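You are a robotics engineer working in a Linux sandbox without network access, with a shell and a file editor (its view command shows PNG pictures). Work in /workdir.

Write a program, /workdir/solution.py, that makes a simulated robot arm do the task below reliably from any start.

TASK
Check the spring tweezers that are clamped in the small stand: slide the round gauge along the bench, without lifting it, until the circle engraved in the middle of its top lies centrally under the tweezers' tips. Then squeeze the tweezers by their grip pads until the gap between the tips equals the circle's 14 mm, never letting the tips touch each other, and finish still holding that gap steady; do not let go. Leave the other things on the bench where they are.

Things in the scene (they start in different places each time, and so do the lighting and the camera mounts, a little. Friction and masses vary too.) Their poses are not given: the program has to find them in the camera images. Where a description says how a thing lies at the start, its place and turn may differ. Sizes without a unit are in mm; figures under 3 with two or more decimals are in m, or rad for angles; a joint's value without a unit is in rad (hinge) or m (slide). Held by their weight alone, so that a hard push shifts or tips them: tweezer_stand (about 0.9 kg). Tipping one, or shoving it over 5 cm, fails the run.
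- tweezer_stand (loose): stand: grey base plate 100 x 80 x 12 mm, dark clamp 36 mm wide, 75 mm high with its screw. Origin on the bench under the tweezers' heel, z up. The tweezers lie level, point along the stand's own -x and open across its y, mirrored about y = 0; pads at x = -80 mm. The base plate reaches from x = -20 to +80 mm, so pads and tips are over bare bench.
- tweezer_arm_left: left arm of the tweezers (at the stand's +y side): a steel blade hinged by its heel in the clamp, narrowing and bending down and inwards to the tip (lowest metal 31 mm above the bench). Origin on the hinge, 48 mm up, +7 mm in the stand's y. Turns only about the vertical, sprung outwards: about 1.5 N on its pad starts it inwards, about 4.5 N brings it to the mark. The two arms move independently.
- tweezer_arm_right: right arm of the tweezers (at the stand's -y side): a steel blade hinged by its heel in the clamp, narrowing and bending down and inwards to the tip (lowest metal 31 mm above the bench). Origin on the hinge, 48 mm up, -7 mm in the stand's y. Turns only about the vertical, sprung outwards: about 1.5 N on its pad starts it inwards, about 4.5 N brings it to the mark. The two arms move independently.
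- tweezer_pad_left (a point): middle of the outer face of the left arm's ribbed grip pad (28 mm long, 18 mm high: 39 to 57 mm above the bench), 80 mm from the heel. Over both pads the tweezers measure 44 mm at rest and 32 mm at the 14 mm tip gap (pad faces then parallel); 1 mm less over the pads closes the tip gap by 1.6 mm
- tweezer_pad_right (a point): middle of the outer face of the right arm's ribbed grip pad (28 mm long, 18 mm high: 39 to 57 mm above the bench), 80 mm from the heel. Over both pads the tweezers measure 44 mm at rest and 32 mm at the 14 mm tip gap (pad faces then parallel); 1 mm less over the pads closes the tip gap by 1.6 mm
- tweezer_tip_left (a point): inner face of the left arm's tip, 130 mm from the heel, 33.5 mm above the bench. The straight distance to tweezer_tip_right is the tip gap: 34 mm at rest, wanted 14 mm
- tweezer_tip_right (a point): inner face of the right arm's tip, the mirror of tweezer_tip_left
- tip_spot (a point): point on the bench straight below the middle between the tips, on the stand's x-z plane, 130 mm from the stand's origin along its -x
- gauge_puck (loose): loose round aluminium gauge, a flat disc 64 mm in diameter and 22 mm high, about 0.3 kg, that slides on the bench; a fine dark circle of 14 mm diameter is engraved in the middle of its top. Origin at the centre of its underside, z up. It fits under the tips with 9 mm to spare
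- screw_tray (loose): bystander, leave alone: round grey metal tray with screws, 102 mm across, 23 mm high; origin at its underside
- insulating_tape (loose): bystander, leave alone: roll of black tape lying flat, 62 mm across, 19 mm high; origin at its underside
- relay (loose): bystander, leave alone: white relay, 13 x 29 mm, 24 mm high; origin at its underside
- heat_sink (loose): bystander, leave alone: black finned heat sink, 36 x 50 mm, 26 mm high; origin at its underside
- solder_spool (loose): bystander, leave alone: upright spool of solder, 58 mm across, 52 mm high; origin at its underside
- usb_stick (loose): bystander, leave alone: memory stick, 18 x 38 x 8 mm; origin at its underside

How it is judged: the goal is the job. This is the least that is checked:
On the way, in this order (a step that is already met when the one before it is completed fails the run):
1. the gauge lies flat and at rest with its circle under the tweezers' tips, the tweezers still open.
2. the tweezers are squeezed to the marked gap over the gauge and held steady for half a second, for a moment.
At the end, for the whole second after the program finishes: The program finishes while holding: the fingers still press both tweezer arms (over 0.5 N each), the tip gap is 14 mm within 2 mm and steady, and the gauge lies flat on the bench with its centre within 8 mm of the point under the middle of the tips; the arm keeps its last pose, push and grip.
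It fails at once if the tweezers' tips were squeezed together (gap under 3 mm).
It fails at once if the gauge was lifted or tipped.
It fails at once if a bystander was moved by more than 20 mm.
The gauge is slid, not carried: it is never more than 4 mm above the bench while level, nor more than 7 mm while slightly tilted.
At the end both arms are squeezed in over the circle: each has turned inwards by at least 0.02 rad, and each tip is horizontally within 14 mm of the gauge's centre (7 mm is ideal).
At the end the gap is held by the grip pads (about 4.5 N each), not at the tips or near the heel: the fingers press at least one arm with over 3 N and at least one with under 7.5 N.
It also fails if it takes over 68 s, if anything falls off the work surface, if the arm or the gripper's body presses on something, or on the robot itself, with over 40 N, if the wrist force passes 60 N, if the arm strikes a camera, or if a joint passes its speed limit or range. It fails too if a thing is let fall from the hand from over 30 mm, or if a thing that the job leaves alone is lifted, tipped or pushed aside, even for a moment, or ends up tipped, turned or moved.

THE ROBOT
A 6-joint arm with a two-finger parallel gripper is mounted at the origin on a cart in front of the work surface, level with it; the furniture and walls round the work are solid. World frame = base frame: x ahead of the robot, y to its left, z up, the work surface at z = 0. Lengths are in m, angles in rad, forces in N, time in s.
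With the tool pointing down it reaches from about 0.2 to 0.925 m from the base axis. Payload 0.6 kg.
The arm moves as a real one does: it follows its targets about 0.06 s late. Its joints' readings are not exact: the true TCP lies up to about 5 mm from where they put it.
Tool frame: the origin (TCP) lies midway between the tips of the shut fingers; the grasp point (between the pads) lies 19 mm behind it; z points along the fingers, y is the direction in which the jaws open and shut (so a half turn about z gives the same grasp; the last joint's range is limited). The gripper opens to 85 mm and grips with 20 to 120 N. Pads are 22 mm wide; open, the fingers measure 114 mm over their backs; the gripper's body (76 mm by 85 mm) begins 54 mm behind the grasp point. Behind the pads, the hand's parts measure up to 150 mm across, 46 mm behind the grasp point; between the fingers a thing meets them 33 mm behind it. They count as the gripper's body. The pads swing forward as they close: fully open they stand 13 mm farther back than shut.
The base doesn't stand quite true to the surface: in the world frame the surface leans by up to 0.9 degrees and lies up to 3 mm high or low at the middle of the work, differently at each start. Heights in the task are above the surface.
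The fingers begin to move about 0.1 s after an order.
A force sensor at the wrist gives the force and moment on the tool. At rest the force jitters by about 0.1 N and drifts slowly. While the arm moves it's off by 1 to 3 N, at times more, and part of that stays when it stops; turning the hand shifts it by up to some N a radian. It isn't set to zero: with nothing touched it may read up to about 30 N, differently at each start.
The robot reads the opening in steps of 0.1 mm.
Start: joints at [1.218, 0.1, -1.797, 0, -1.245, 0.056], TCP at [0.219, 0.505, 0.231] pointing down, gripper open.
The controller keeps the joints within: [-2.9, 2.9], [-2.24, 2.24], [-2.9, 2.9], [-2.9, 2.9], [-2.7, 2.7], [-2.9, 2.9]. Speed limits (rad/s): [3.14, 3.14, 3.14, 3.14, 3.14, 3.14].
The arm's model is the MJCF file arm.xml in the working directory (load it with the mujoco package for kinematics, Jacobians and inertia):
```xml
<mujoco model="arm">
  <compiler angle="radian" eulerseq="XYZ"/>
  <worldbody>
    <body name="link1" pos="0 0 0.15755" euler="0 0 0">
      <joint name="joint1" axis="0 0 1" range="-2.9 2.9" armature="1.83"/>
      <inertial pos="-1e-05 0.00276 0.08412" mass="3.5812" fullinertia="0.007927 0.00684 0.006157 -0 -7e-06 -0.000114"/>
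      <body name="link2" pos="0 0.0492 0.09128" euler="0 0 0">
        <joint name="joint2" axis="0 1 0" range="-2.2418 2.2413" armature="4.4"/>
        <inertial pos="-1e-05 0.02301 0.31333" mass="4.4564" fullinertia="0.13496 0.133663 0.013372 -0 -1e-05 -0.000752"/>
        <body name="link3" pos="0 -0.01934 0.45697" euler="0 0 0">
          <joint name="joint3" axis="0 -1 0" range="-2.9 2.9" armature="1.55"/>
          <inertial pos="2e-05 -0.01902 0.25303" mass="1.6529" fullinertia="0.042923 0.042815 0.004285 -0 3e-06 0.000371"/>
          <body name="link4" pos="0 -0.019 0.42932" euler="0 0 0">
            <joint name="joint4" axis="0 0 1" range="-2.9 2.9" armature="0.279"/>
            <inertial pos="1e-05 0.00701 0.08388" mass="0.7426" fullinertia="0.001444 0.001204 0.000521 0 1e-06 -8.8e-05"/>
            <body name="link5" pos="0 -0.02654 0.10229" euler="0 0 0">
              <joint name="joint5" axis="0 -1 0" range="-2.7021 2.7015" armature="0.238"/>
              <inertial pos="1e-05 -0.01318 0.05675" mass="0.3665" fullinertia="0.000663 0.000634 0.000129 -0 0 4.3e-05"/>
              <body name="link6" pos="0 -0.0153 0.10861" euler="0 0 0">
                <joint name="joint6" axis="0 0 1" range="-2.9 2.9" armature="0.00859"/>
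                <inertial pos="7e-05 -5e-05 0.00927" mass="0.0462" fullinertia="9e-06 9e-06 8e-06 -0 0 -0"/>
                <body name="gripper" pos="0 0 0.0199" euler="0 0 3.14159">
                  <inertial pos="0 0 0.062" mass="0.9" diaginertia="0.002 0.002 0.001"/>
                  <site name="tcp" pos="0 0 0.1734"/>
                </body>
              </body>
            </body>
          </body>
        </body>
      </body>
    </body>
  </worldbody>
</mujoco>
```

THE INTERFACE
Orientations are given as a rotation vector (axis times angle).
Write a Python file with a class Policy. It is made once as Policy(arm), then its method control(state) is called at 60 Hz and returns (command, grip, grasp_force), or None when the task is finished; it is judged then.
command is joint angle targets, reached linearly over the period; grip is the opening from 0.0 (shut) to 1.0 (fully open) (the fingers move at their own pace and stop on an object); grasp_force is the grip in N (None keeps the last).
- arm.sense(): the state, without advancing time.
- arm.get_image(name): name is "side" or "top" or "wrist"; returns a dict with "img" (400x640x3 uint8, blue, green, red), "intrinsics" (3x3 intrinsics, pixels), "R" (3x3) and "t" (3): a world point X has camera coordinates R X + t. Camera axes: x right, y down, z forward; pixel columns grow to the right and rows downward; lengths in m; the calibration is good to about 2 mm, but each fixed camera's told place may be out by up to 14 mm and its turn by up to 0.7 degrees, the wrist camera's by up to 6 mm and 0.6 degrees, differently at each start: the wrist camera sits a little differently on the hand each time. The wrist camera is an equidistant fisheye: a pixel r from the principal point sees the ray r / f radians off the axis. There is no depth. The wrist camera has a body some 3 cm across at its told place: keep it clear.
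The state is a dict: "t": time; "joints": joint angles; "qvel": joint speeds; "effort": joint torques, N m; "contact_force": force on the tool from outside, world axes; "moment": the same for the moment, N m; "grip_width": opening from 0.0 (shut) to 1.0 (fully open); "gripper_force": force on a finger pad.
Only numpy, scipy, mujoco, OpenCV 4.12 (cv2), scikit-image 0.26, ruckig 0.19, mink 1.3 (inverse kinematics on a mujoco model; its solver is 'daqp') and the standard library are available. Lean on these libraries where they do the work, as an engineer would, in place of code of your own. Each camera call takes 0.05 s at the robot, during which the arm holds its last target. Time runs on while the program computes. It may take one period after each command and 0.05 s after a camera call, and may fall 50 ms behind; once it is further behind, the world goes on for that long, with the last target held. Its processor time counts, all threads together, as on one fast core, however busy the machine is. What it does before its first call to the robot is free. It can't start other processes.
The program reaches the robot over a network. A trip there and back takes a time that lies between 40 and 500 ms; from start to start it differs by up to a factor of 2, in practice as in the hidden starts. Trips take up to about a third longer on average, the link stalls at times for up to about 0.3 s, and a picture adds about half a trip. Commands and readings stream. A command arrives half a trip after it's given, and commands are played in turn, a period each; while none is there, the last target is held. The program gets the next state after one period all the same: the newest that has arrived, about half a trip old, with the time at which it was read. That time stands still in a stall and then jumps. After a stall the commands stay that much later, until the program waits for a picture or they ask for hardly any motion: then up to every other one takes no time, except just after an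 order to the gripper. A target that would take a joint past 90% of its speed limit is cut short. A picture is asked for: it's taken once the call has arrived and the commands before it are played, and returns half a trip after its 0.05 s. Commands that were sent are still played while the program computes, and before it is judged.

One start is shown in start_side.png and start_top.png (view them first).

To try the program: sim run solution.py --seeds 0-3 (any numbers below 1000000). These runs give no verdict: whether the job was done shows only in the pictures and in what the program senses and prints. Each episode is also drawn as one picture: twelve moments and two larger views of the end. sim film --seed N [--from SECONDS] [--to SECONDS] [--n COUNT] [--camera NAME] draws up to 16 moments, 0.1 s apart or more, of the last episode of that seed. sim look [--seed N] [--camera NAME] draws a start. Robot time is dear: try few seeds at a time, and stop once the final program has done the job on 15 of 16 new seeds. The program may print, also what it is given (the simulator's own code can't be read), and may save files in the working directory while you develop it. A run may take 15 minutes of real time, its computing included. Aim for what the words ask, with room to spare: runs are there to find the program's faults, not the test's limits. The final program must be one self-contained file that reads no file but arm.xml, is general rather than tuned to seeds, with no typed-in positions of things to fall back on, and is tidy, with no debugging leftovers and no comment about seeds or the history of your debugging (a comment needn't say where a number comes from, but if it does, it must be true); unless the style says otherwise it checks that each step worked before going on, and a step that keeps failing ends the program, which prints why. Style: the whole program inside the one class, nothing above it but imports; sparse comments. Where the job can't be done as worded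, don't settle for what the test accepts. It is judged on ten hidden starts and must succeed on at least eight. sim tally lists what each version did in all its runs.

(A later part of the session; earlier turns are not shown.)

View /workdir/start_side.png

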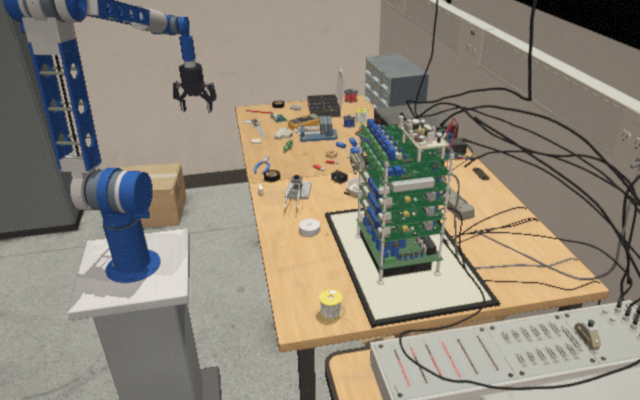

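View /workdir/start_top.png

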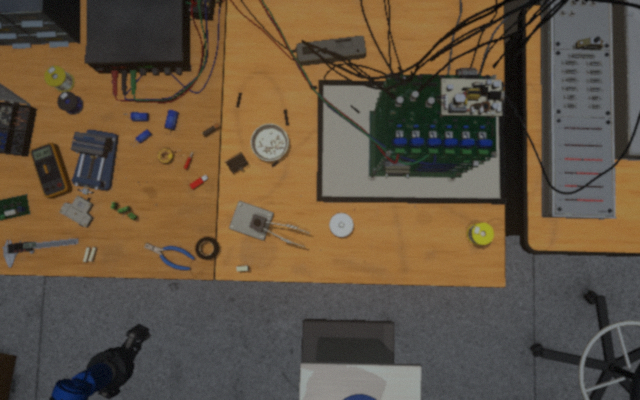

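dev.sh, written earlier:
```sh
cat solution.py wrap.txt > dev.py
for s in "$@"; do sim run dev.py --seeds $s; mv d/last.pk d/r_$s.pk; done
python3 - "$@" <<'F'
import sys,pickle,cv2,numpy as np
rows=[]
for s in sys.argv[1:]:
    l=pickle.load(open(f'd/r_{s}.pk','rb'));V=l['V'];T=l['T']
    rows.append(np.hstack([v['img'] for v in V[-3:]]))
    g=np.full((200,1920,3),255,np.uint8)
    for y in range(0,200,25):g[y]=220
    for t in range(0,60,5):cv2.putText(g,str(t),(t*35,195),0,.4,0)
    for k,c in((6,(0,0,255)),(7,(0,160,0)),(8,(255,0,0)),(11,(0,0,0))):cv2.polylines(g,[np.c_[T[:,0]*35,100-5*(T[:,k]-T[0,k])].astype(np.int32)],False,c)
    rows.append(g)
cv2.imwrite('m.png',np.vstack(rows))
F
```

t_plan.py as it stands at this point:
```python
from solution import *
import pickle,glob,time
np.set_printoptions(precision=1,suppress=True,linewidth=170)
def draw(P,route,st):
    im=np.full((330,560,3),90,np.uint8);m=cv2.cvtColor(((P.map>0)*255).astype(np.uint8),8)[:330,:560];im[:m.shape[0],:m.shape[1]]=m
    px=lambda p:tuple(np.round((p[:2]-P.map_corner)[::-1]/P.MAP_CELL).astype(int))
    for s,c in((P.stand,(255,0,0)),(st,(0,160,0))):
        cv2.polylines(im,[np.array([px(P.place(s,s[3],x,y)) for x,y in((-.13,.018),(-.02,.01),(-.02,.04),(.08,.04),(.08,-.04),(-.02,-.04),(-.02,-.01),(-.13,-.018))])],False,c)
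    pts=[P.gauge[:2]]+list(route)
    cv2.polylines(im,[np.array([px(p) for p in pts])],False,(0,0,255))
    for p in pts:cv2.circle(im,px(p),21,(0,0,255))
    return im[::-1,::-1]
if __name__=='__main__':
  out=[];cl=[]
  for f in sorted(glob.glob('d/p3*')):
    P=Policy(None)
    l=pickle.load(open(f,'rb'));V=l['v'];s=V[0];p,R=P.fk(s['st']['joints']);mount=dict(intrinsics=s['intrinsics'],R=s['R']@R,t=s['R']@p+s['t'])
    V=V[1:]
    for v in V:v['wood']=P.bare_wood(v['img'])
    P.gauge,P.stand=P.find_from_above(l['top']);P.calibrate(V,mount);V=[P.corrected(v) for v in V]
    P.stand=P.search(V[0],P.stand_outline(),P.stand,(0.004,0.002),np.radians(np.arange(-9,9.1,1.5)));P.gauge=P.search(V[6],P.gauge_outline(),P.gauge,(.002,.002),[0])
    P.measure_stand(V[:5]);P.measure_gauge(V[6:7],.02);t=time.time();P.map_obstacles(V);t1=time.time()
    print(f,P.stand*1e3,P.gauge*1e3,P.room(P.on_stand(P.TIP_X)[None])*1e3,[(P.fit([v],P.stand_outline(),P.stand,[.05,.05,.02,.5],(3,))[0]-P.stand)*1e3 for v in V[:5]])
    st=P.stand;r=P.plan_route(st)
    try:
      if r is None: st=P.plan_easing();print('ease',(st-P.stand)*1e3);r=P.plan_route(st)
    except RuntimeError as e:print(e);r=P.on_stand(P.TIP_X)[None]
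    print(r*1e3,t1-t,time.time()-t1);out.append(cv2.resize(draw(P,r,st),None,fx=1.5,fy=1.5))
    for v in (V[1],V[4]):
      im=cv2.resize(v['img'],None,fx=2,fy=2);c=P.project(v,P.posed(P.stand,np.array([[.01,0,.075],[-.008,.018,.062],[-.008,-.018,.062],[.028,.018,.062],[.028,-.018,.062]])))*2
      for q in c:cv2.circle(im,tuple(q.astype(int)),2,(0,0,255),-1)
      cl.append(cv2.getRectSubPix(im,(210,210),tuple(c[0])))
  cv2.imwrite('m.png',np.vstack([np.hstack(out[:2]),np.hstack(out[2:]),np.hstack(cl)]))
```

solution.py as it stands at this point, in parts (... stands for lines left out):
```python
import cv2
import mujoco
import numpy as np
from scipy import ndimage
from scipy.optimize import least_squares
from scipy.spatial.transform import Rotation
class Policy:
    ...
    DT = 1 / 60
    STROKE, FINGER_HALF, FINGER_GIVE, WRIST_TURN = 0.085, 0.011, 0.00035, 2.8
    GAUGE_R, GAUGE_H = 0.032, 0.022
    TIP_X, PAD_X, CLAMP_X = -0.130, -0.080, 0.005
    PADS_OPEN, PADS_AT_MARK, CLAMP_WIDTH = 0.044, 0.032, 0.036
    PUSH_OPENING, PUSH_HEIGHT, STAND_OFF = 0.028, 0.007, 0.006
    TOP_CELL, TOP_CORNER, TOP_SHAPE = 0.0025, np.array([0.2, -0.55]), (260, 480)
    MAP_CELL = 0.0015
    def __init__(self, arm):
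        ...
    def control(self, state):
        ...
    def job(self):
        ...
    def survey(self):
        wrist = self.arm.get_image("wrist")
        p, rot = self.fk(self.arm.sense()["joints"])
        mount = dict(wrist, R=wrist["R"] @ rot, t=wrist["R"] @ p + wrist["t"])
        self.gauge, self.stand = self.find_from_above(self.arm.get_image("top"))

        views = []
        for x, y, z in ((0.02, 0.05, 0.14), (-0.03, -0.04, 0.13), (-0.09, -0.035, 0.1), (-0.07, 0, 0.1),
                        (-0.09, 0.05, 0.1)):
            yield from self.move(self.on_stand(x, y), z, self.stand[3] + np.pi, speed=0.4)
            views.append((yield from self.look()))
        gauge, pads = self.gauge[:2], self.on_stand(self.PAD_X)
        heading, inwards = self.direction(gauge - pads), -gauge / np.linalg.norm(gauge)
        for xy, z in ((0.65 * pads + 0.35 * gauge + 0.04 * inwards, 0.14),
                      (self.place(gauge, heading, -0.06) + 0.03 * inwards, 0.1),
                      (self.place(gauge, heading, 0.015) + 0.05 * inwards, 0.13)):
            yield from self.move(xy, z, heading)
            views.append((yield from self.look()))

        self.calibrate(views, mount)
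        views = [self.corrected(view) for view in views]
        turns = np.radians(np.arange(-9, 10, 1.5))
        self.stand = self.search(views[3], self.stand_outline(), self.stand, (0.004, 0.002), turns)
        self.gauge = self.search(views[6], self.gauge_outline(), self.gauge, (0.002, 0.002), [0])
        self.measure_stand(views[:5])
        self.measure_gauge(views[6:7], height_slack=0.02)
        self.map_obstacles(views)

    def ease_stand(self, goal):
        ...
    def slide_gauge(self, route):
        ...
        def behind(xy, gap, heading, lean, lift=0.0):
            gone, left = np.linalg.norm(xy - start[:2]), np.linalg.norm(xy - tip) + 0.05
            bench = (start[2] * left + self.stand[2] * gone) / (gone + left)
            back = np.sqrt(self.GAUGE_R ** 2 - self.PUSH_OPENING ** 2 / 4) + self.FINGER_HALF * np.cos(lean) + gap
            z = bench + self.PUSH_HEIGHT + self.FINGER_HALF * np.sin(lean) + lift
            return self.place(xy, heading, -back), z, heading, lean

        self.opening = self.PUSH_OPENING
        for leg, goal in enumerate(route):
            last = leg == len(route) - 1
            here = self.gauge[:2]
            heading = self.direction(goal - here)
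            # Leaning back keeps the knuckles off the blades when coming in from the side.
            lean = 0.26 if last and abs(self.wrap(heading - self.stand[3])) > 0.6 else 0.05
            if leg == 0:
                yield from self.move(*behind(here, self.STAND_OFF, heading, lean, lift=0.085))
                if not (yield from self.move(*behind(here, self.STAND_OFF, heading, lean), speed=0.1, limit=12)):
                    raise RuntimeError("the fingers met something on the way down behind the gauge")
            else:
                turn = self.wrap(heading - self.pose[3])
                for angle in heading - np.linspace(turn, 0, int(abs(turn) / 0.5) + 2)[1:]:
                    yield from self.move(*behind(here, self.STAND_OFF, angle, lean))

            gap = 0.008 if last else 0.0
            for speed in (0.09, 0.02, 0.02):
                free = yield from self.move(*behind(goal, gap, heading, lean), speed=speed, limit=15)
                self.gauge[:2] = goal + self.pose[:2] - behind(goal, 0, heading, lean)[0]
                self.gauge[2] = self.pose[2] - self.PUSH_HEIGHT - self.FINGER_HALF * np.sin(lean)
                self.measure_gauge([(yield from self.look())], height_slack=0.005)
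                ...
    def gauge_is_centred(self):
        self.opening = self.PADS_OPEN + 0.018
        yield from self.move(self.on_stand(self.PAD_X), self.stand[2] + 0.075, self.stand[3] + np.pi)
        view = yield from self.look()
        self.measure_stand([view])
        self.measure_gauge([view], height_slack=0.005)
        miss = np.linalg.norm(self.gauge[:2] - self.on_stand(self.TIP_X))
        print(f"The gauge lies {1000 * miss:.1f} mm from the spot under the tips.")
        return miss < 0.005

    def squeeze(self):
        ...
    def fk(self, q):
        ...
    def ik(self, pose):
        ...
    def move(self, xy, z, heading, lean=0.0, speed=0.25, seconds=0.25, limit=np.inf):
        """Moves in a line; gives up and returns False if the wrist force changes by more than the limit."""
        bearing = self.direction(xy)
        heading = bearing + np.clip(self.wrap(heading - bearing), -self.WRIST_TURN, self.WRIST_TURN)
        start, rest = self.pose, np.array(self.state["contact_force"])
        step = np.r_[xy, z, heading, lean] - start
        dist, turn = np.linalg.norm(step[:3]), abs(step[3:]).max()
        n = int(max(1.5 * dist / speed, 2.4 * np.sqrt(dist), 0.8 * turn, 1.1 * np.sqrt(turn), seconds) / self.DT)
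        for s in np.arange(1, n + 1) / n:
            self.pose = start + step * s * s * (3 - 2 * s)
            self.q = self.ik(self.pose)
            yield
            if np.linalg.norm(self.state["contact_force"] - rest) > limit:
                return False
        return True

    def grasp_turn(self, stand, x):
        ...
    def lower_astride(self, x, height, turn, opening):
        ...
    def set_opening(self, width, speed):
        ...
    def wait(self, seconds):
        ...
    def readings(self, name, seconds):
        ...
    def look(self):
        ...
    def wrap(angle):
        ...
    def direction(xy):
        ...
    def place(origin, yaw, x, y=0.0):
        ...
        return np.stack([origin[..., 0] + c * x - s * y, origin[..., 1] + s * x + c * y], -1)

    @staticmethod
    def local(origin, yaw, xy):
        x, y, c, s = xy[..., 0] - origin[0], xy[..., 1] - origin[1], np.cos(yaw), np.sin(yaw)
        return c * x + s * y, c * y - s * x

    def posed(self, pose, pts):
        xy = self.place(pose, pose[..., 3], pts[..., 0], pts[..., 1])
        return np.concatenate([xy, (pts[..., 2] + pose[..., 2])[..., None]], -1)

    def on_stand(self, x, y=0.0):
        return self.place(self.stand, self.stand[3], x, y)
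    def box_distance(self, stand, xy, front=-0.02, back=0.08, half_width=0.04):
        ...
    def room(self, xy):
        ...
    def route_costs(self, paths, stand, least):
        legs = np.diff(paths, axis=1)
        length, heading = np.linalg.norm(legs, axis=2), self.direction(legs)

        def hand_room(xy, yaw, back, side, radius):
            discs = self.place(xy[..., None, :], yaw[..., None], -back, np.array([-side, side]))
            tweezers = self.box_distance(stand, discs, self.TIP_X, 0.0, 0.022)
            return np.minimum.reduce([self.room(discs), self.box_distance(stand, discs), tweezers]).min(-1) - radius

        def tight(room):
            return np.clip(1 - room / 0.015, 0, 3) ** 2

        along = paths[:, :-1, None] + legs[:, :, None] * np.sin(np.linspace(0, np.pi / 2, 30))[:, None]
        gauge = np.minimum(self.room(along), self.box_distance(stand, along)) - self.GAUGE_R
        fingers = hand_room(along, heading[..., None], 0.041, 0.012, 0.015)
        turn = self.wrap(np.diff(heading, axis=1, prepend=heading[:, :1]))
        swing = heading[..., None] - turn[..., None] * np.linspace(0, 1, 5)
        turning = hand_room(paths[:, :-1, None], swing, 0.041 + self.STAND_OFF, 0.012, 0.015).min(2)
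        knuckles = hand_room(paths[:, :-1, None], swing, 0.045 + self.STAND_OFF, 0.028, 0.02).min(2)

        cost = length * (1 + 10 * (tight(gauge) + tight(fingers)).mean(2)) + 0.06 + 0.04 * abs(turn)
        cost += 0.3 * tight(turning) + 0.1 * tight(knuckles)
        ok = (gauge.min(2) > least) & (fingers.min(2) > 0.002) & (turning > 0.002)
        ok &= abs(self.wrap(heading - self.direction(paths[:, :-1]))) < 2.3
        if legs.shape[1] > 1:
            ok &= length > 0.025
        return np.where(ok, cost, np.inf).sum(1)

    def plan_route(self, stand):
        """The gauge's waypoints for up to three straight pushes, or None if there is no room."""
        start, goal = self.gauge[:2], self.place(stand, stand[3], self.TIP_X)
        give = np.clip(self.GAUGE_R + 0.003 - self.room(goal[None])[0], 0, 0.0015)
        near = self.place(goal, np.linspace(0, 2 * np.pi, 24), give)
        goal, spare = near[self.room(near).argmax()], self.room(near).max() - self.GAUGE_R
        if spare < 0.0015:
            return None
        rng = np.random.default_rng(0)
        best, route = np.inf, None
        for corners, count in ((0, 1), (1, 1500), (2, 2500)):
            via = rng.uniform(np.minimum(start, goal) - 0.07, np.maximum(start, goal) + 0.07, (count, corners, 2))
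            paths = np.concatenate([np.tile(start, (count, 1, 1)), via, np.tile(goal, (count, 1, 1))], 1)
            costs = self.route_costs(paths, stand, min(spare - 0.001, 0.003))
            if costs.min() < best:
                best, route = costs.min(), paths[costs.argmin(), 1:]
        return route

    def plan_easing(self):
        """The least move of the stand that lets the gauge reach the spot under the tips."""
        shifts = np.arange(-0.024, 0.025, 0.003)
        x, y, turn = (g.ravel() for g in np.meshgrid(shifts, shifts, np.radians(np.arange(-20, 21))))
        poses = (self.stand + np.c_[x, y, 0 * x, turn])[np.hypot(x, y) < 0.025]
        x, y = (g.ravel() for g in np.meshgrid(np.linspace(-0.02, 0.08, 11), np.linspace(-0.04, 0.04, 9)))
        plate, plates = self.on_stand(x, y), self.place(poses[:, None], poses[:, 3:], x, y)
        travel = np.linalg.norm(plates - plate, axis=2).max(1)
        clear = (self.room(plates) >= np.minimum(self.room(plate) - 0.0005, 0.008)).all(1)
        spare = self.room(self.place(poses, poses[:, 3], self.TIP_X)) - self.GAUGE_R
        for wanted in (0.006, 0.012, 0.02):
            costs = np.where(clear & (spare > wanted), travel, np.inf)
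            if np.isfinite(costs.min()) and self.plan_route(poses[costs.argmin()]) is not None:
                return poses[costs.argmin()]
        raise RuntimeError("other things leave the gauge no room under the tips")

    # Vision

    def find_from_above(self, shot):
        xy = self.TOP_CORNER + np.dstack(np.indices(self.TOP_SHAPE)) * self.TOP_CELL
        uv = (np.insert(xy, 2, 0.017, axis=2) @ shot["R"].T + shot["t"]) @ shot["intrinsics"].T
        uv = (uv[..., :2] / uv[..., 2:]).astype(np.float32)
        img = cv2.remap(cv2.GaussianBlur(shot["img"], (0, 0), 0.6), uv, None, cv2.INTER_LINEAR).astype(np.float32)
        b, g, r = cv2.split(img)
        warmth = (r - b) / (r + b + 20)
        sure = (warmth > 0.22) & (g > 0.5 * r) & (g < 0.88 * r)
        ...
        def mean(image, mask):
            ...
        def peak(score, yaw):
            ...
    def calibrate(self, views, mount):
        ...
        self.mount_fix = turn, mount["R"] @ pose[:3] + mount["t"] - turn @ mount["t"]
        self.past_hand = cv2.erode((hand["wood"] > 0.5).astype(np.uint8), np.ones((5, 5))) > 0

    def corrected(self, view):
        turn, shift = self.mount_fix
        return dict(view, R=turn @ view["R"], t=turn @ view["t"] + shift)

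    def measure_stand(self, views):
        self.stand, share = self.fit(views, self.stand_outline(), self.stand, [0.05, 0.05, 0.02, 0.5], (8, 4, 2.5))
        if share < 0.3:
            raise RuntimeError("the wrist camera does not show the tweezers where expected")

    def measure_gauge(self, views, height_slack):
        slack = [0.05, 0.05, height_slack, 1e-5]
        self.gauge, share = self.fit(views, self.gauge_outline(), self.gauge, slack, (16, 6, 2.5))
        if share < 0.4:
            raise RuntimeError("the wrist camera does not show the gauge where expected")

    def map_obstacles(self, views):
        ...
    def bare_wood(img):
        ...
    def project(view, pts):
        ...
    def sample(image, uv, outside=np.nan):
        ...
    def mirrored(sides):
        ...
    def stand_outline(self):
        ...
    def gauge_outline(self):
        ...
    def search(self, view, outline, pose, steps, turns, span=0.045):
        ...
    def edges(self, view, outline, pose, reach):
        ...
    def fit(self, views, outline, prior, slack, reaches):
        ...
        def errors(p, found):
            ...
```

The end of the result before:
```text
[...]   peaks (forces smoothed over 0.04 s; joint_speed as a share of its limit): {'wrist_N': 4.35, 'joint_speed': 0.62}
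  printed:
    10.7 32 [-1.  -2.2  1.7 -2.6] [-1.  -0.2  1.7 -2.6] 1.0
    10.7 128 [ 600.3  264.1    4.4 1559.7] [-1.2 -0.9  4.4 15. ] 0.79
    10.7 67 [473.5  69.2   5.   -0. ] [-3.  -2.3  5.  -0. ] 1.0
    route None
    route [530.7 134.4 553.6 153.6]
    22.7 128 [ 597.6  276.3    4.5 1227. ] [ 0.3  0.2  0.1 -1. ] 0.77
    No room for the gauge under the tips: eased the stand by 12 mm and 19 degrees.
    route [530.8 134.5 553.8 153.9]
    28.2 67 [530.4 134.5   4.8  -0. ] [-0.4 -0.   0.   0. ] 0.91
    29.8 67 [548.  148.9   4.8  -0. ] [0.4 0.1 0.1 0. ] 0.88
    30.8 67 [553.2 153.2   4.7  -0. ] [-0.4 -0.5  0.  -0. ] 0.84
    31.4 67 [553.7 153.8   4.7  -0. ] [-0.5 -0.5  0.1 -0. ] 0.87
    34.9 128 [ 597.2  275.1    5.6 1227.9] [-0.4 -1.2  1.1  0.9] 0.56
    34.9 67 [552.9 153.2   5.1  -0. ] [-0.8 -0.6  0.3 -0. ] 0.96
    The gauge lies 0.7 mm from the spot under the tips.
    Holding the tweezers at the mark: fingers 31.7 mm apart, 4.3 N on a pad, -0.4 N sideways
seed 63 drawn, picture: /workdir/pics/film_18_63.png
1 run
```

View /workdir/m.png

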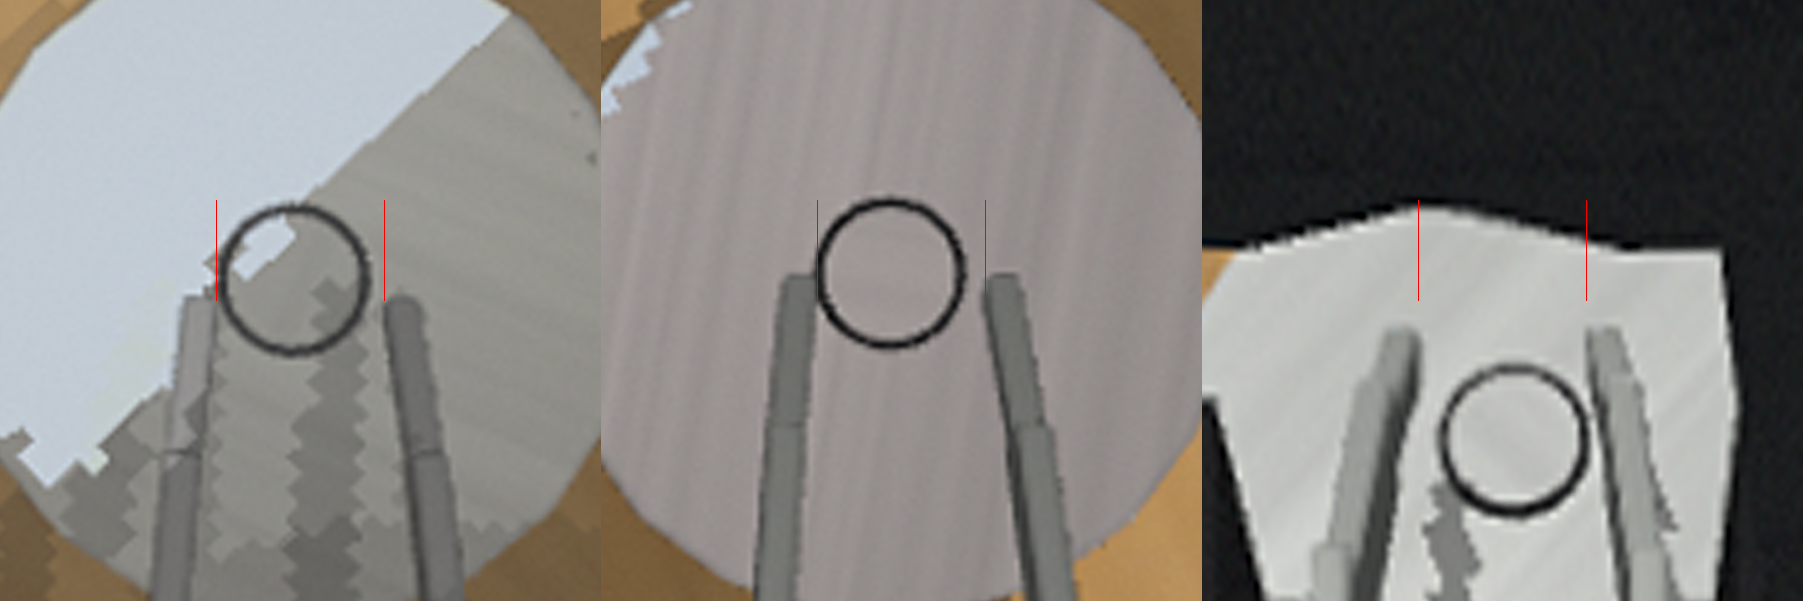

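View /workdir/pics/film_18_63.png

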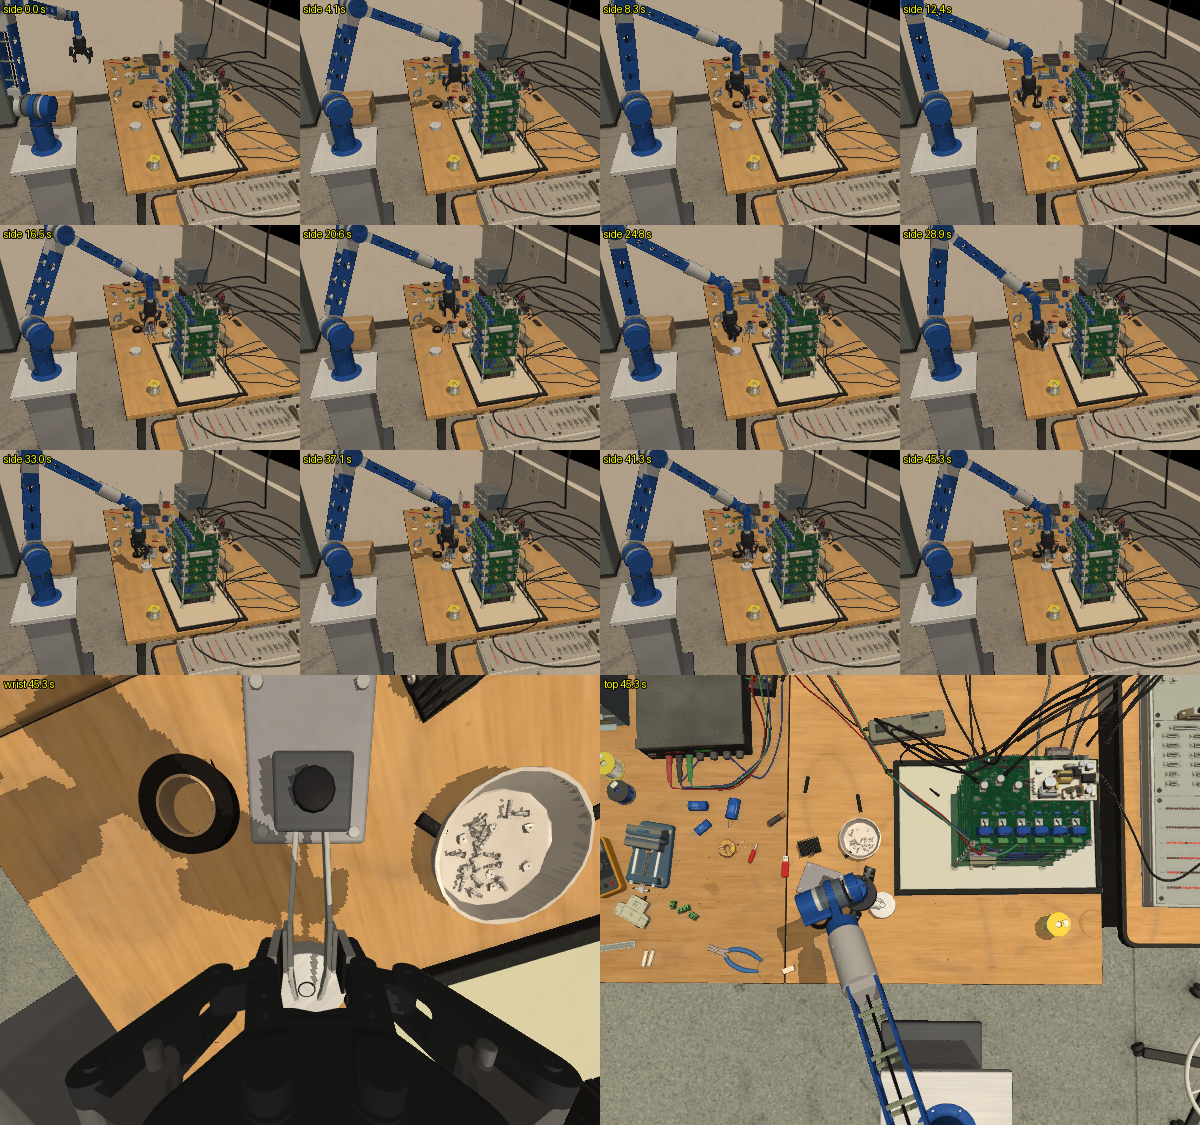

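```bash
cd /workdir; sim run solution.py --seeds 1000-1003 --film; sim run solution.py --seeds 1004-1007 --film
```

```text
seed 1000: ran (33.88 s, 1.23 s of it while the program computed)
  peaks (forces smoothed over 0.04 s; joint_speed as a share of its limit): {'wrist_N': 2.75, 'joint_speed': 0.6}
  printed:
    The gauge lies 0.7 mm from the spot under the tips.
    Holding the tweezers at the mark: fingers 31.7 mm apart, 4.3 N on a pad, -0.2 N sideways
seed 1001: ran (30.57 s, 1.02 s of it while the program computed)
  peaks (forces smoothed over 0.04 s; joint_speed as a share of its limit): {'wrist_N': 2.64, 'joint_speed': 0.6}
  printed:
    The gauge lies 1.0 mm from the spot under the tips.
    Holding the tweezers at the mark: fingers 31.7 mm apart, 4.4 N on a pad, 0.2 N sideways
seed 1002: ran (31.56 s, 1.07 s of it while the program computed)
  peaks (forces smoothed over 0.04 s; joint_speed as a share of its limit): {'wrist_N': 2.83, 'joint_speed': 0.59}
  printed:
    The gauge lies 1.6 mm from the spot under the tips.
    Holding the tweezers at the mark: fingers 31.7 mm apart, 4.4 N on a pad, -0.3 N sideways
seed 1003: ran (17.92 s, 1.03 s of it while the program computed)
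  peaks (forces smoothed over 0.04 s; joint_speed as a share of its limit): {'wrist_N': 2.13, 'joint_speed': 0.48}
  printed:
    Stopped: a pose is out of the arm's reach
seed 1000 drawn, picture: /workdir/pics/film_22_1000.png
seed 1001 drawn, picture: /workdir/pics/film_22_1001.png
seed 1002 drawn, picture: /workdir/pics/film_22_1002.png
seed 1003 drawn, picture: /workdir/pics/film_22_1003.png
4 run
seed 1004: ran (30.44 s, 1.03 s of it while the program computed)
  peaks (forces smoothed over 0.04 s; joint_speed as a share of its limit): {'wrist_N': 3.55, 'joint_speed': 0.6}
  printed:
    The gauge lies 1.2 mm from the spot under the tips.
    Holding the tweezers at the mark: fingers 31.7 mm apart, 4.4 N on a pad, 0.6 N sideways
seed 1005: ran (29.61 s, 1.02 s of it while the program computed)
  peaks (forces smoothed over 0.04 s; joint_speed as a share of its limit): {'wrist_N': 2.92, 'joint_speed': 0.62}
  printed:
    The gauge lies 0.5 mm from the spot under the tips.
    Holding the tweezers at the mark: fingers 31.7 mm apart, 4.5 N on a pad, -0.3 N sideways
seed 1006: ran (32.71 s, 0.92 s of it while the program computed)
  peaks (forces smoothed over 0.04 s; joint_speed as a share of its limit): {'wrist_N': 2.14, 'joint_speed': 0.61}
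  printed:
    The gauge lies 0.3 mm from the spot under the tips.
    Holding the tweezers at the mark: fingers 31.7 mm apart, 4.5 N on a pad, -0.5 N sideways
seed 1007: ran (13.47 s, 1.13 s of it while the program computed)
  peaks (forces smoothed over 0.04 s; joint_speed as a share of its limit): {'wrist_N': 1.73, 'joint_speed': 0.45}
  printed:
    Stopped: other things leave the gauge no room under the tips
seed 1004 drawn, picture: /workdir/pics/film_26_1004.png
seed 1005 drawn, picture: /workdir/pics/film_26_1005.png
seed 1006 drawn, picture: /workdir/pics/film_26_1006.png
seed 1007 drawn, picture: /workdir/pics/film_26_1007.png
4 run
```

View /workdir/pics/film_22_1003.png

View /workdir/pics/film_26_1007.png

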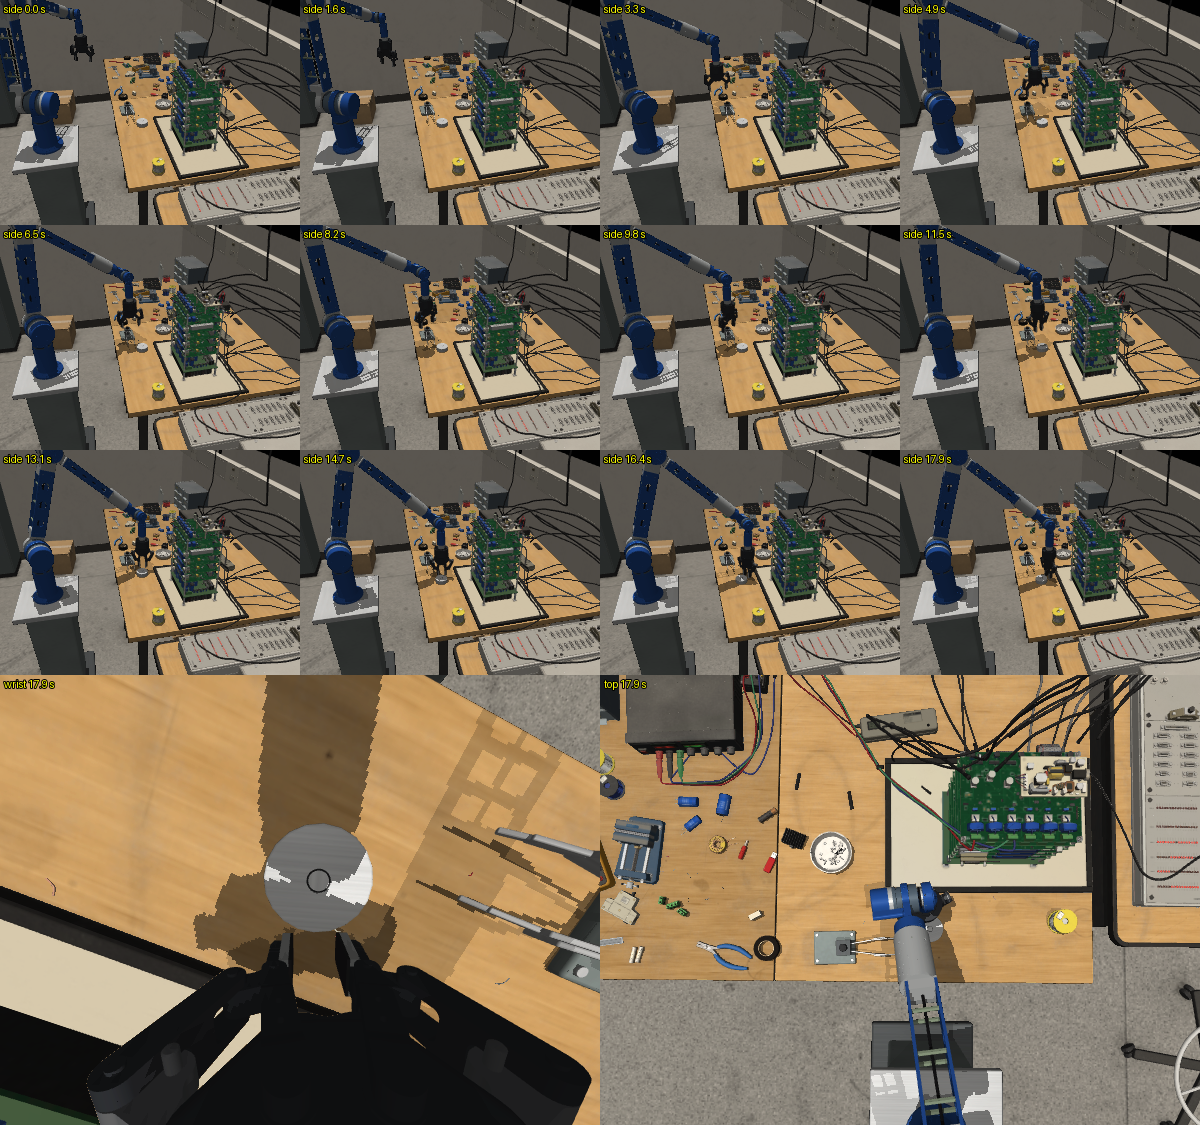

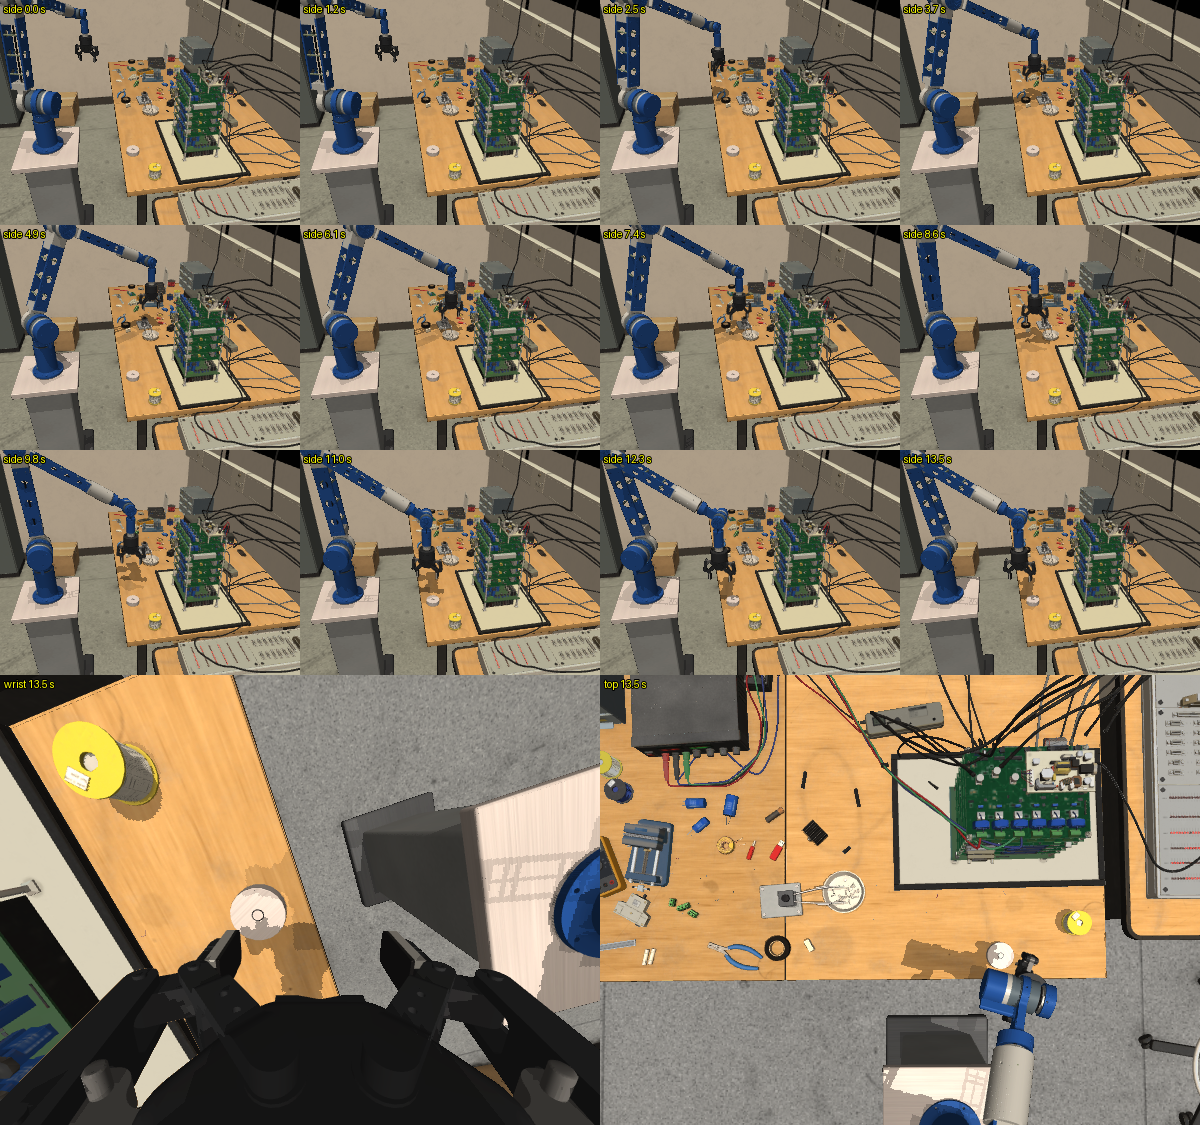

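```bash
cd /workdir; printf '    def plan_route(s,*a): raise RuntimeError("survey only")\n' >> wrap.txt; bash dev.sh 1003 1007 | grep -v peaks; cp wrap0.txt wrap.txt
cat > t_p2.py <<'E'
from t_plan import *
import sys
out=[]
for s in sys.argv[1:]:
    P=Policy(None);l=pickle.load(open(f'd/r_{s}.pk','rb'));P.__dict__.update(l)
    P.map_obstacles([P.corrected(v) for v in l['V'][:8]]);t=time.time()
    st=P.stand;r=P.plan_route(st)
    try:
      if r is None: st=P.plan_easing();print('ease',(st-P.stand)*1e3);r=P.plan_route(st)
    except RuntimeError as e:print(e);r=P.on_stand(P.TIP_X)[None]
    print(s,r*1e3,time.time()-t,P.route_costs(np.array([[P.gauge[:2],r[-1]]]),st,.003),P.route_costs(np.vstack([P.gauge[:2],r])[None],st,.003));out.append(cv2.resize(draw(P,r,st),None,fx=1.2,fy=1.2))
cv2.imwrite('m2.png',np.hstack(out))
E
python3 t_p2.py 1003 1007 88
```

View /workdir/m2.png

```text
seed 1003: ran (12.13 s, 0.95 s of it while the program computed)
  printed:
    10.5 32 [ -3.    1.6   1.5 -10.1] [  0.    0.6   1.5 -10.1] 0.97
    10.5 128 [ 445.4  216.5    2.4 1590.1] [ 1.4  1.2  2.4 -6.8] 0.8
    10.5 67 [506.9  82.6   2.8   0. ] [-0.6  1.1  2.8  0. ] 1.0
    Stopped: survey only
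seed 1003 drawn, picture: /workdir/pics/film_27_1003.png
1 run
seed 1007: ran (13.32 s, 0.98 s of it while the program computed)
  printed:
    11.7 32 [ 4.3 -1.4  1.3  4.6] [0.3 0.6 1.3 4.6] 1.0
    11.7 128 [ 559.2  370.9   -0.8 1632.4] [-0.9  1.6 -0.8  9.3] 0.44
    11.7 67 [ 416.5 -127.6    0.6   -0. ] [-2.5  0.4  0.6 -0. ] 1.0
    Stopped: survey only
seed 1007 drawn, picture: /workdir/pics/film_28_1007.png
1 run
1003 [[489.3  15.7]
 [447.9  86.6]] 0.30460619926452637 [inf] [0.6]
other things leave the gauge no room under the tips
1007 [[567.3 241.2]] 0.25351643562316895 [inf] [inf]
other things leave the gauge no room under the tips
88 [[607.2 218.1]] 0.16966772079467773 [inf] [inf]
```

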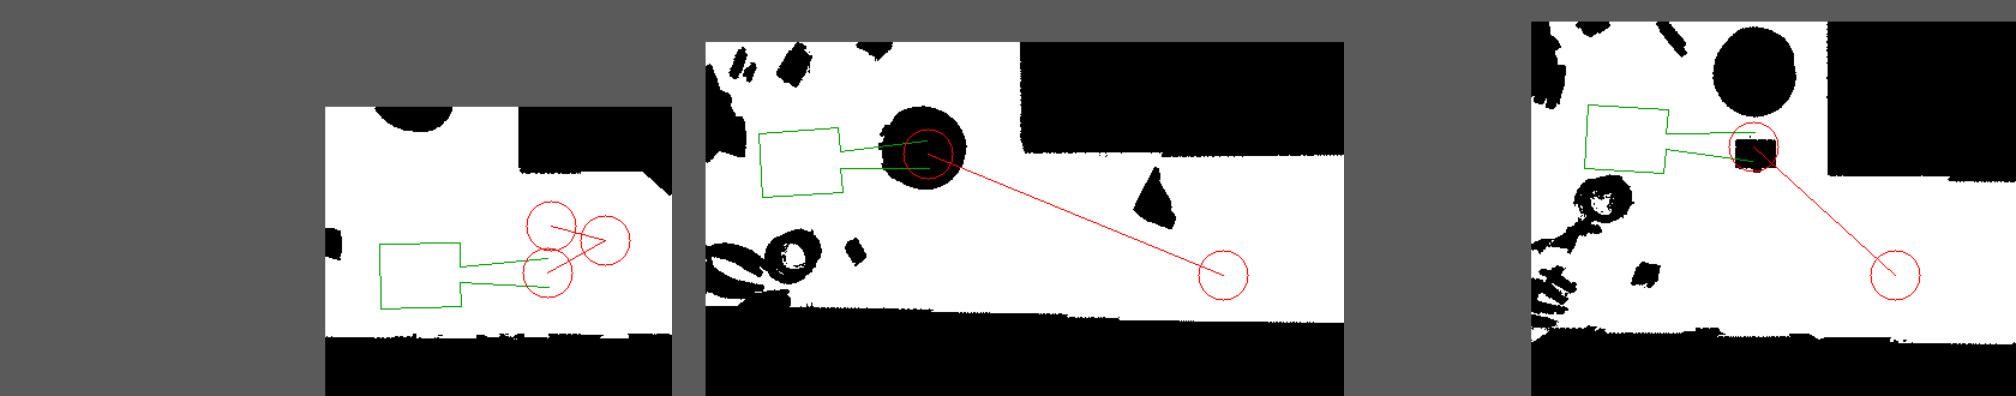

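```bash
cd /workdir; python3 - <<'E'
s=open('solution.py').read()
def rep(a,b):
    global s
    assert s.count(a)==1,a
    s=s.replace(a,b)
rep('''        for xy, z in ((0.65 * pads + 0.35 * gauge + 0.04 * inwards, 0.14),
                      (self.place(gauge, heading, -0.06) + 0.03 * inwards, 0.1),
                      (self.place(gauge, heading, 0.015) + 0.05 * inwards, 0.13)):
            yield from self.move(xy, z, heading)
''','''        before, beyond = self.place(gauge, heading, np.array([-0.06, 0.015]))
        between = np.linspace(pads, before, int(np.linalg.norm(before - pads) / 0.11) + 2)[1:-1]
        for xy, z in [(xy, 0.14) for xy in between] + [(before, 0.1), (beyond + 0.02 * inwards, 0.14)]:
            yield from self.move(xy + 0.03 * inwards, z, heading)
''')
rep("self.search(views[6],","self.search(views[-2],")
rep("self.measure_stand(views[:5])","self.measure_stand(views[:5], slack=0.03)")
rep("self.measure_gauge(views[6:7], height_slack=0.02)","self.measure_gauge(views[-2], height_slack=0.02)")
rep("self.measure_gauge([(yield from self.look())], height_slack=0.005)","self.measure_gauge((yield from self.look()))")
rep("self.measure_gauge([view], height_slack=0.005)","self.measure_gauge(view)")
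rep("def measure_gauge(self, views, height_slack):","def measure_gauge(self, view, height_slack=0.005):")
rep("self.fit(views, self.gauge_outline()","self.fit([view], self.gauge_outline()")
rep('''    def measure_stand(self, views):
        self.stand, share = self.fit(views, self.stand_outline(), self.stand, [0.05, 0.05, 0.02, 0.5], (8, 4, 2.5))
        if share < 0.3:''','''    def measure_stand(self, views, slack=0.003):
        slack = slack * np.array([1, 1, 1, 10])
        self.stand, share = self.fit(views, self.stand_outline(), self.stand, slack, (8, 4, 2.5))
        if share < 0.25:''')
rep('''                turn = self.wrap(heading - self.pose[3])
''','''                turn = self.unwound(heading, here) - self.pose[3]
''')
rep('''        heading = bearing + np.clip(self.wrap(heading - bearing), -self.WRIST_TURN, self.WRIST_TURN)
''','''        heading = np.clip(self.unwound(heading, xy), bearing - self.WRIST_TURN, bearing + self.WRIST_TURN)
''')
rep('''    def posed(self''','''    def unwound(self, heading, xy):
        """The same heading, counted so that turns between headings never pass the wrist's stop."""
        return self.direction(xy) + self.wrap(heading - self.direction(xy))

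    def posed(self''')
rep("np.linalg.norm(legs, axis=2), self.direction(legs)\n","np.linalg.norm(legs, axis=2), self.unwound(self.direction(legs), paths[:, :-1])\n")
rep("turn = self.wrap(np.diff(heading, axis=1, prepend=heading[:, :1]))","turn = np.diff(heading, axis=1, prepend=heading[:, :1])")
rep("np.linspace(0, 1, 5)","np.linspace(0, 1, 12)")
rep("abs(self.wrap(heading - self.direction(paths[:, :-1]))) < 2.3","abs(heading - self.direction(paths[:, :-1])) < 2.3")
rep("np.minimum(start, goal) - 0.07, np.maximum(start, goal) + 0.07","np.minimum(start, goal) - 0.09, np.maximum(start, goal) + 0.09")
rep("(1, 1500), (2, 2500)","(1, 2500), (2, 2500)")
a=s.index("        shifts = np.arange(-0.024");b=s.index('        raise RuntimeError("other things leave')
s=s[:a]+'''        shifts = np.arange(-0.024, 0.025, 0.003)
        x, y, turn = (g.ravel() for g in np.meshgrid(shifts, shifts, np.radians(np.arange(-45, 46))))
        poses = (self.stand + np.c_[x, y, 0 * x, turn])[np.hypot(x, y) < 0.025]
        tips = self.place(poses, poses[:, 3], self.TIP_X)
        regions = ndimage.label(self.map > self.GAUGE_R + 0.004)[0]
        cells = (np.vstack([self.gauge[:2], tips]) - self.map_corner) / self.MAP_CELL
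        region = ndimage.map_coordinates(regions, cells.T, order=0)
        reachable = region[1:] == region[0]
        poses, spare = poses[reachable], self.room(tips[reachable]) - self.GAUGE_R

        x, y = (g.ravel() for g in np.meshgrid(np.linspace(-0.02, 0.08, 11), np.linspace(-0.04, 0.04, 9)))
        plate, clear = self.on_stand(x, y), True
        for part in (0.33, 0.67, 1.0):
            passing = self.stand + part * (poses - self.stand)
            plates = self.place(passing[:, None], passing[:, 3:], x, y)
            clear &= (self.room(plates) >= np.minimum(self.room(plate) - 0.0005, 0.008)).all(1)
        travel = np.linalg.norm(plates - plate, axis=2).max(1)
        for wanted in (0.006, 0.012, 0.02):
            options = np.flatnonzero(clear & (spare > wanted))
            if len(options):
                goal = poses[options[travel[options].argmin()]]
                if self.plan_route(goal) is not None:
                    return goal
'''+s[b:]
open('solution.py','w').write(s)
E
python3 t_p2.py 1003 1007 88; sed -i 's/P.measure_stand(V\[:5\]);P.measure_gauge(V\[6:7\],.02)/P.measure_stand(V[:5],.03);P.measure_gauge(V[6],.02)/' t_plan.py; python3 t_plan.py | cut -c1-100
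```

View /workdir/m2.png

```text
1003 [[483.2  -2. ]
 [447.9  86.6]] 0.6242477893829346 [inf] [0.5]
ease [ -15.     3.     0.  -541.1]
1007 [[455.7 212. ]
 [484.3 258.6]] 1.2243974208831787 [0.7] [0.6]
ease [  -9.     0.     0.  -471.2]
88 [[521.1 214.9]
 [540.2 235.8]] 1.3671362400054932 [0.4] [0.4]
d/p3_19.pk [ 622.1  301.8    3.9 1468.3] [459.7  97.2   1.2   0. ] [35.9] [array([ 0.2, -0. ,  0.6, 
other things leave the gauge no room under the tips
[[608.8 172.5]] 0.3435342311859131 2.592099666595459
d/p3_2.pk [ 632.   258.1    2.4 1054.2] [479.7  92.8   0.4   0. ] [22.7] [array([ 0.1, -0.4,  1. , -
ease [  -3.     3.     0.  -104.7]
[[553.4 155.4]] 0.3020141124725342 1.6932716369628906
d/p3_25.pk [ 653.6  290.7    1.  1508.7] [499.3  80.7   3.4   0. ] [36.] [array([ 0. ,  0.2, -0.1, -
[[553.  176. ]
 [645.5 161. ]] 0.3447844982147217 0.7152953147888184
d/p3_31.pk [ 589.9  219.4    3.6 1287.7] [ 490.3 -167.8    0.3   -0. ] [18.5] [array([ 0.2, -0.3,  0
ease [  -3.     3.     0.  -139.6]
[[492.4  50.1]
 [533.5 103.8]] 0.4122917652130127 1.7247319221496582
```

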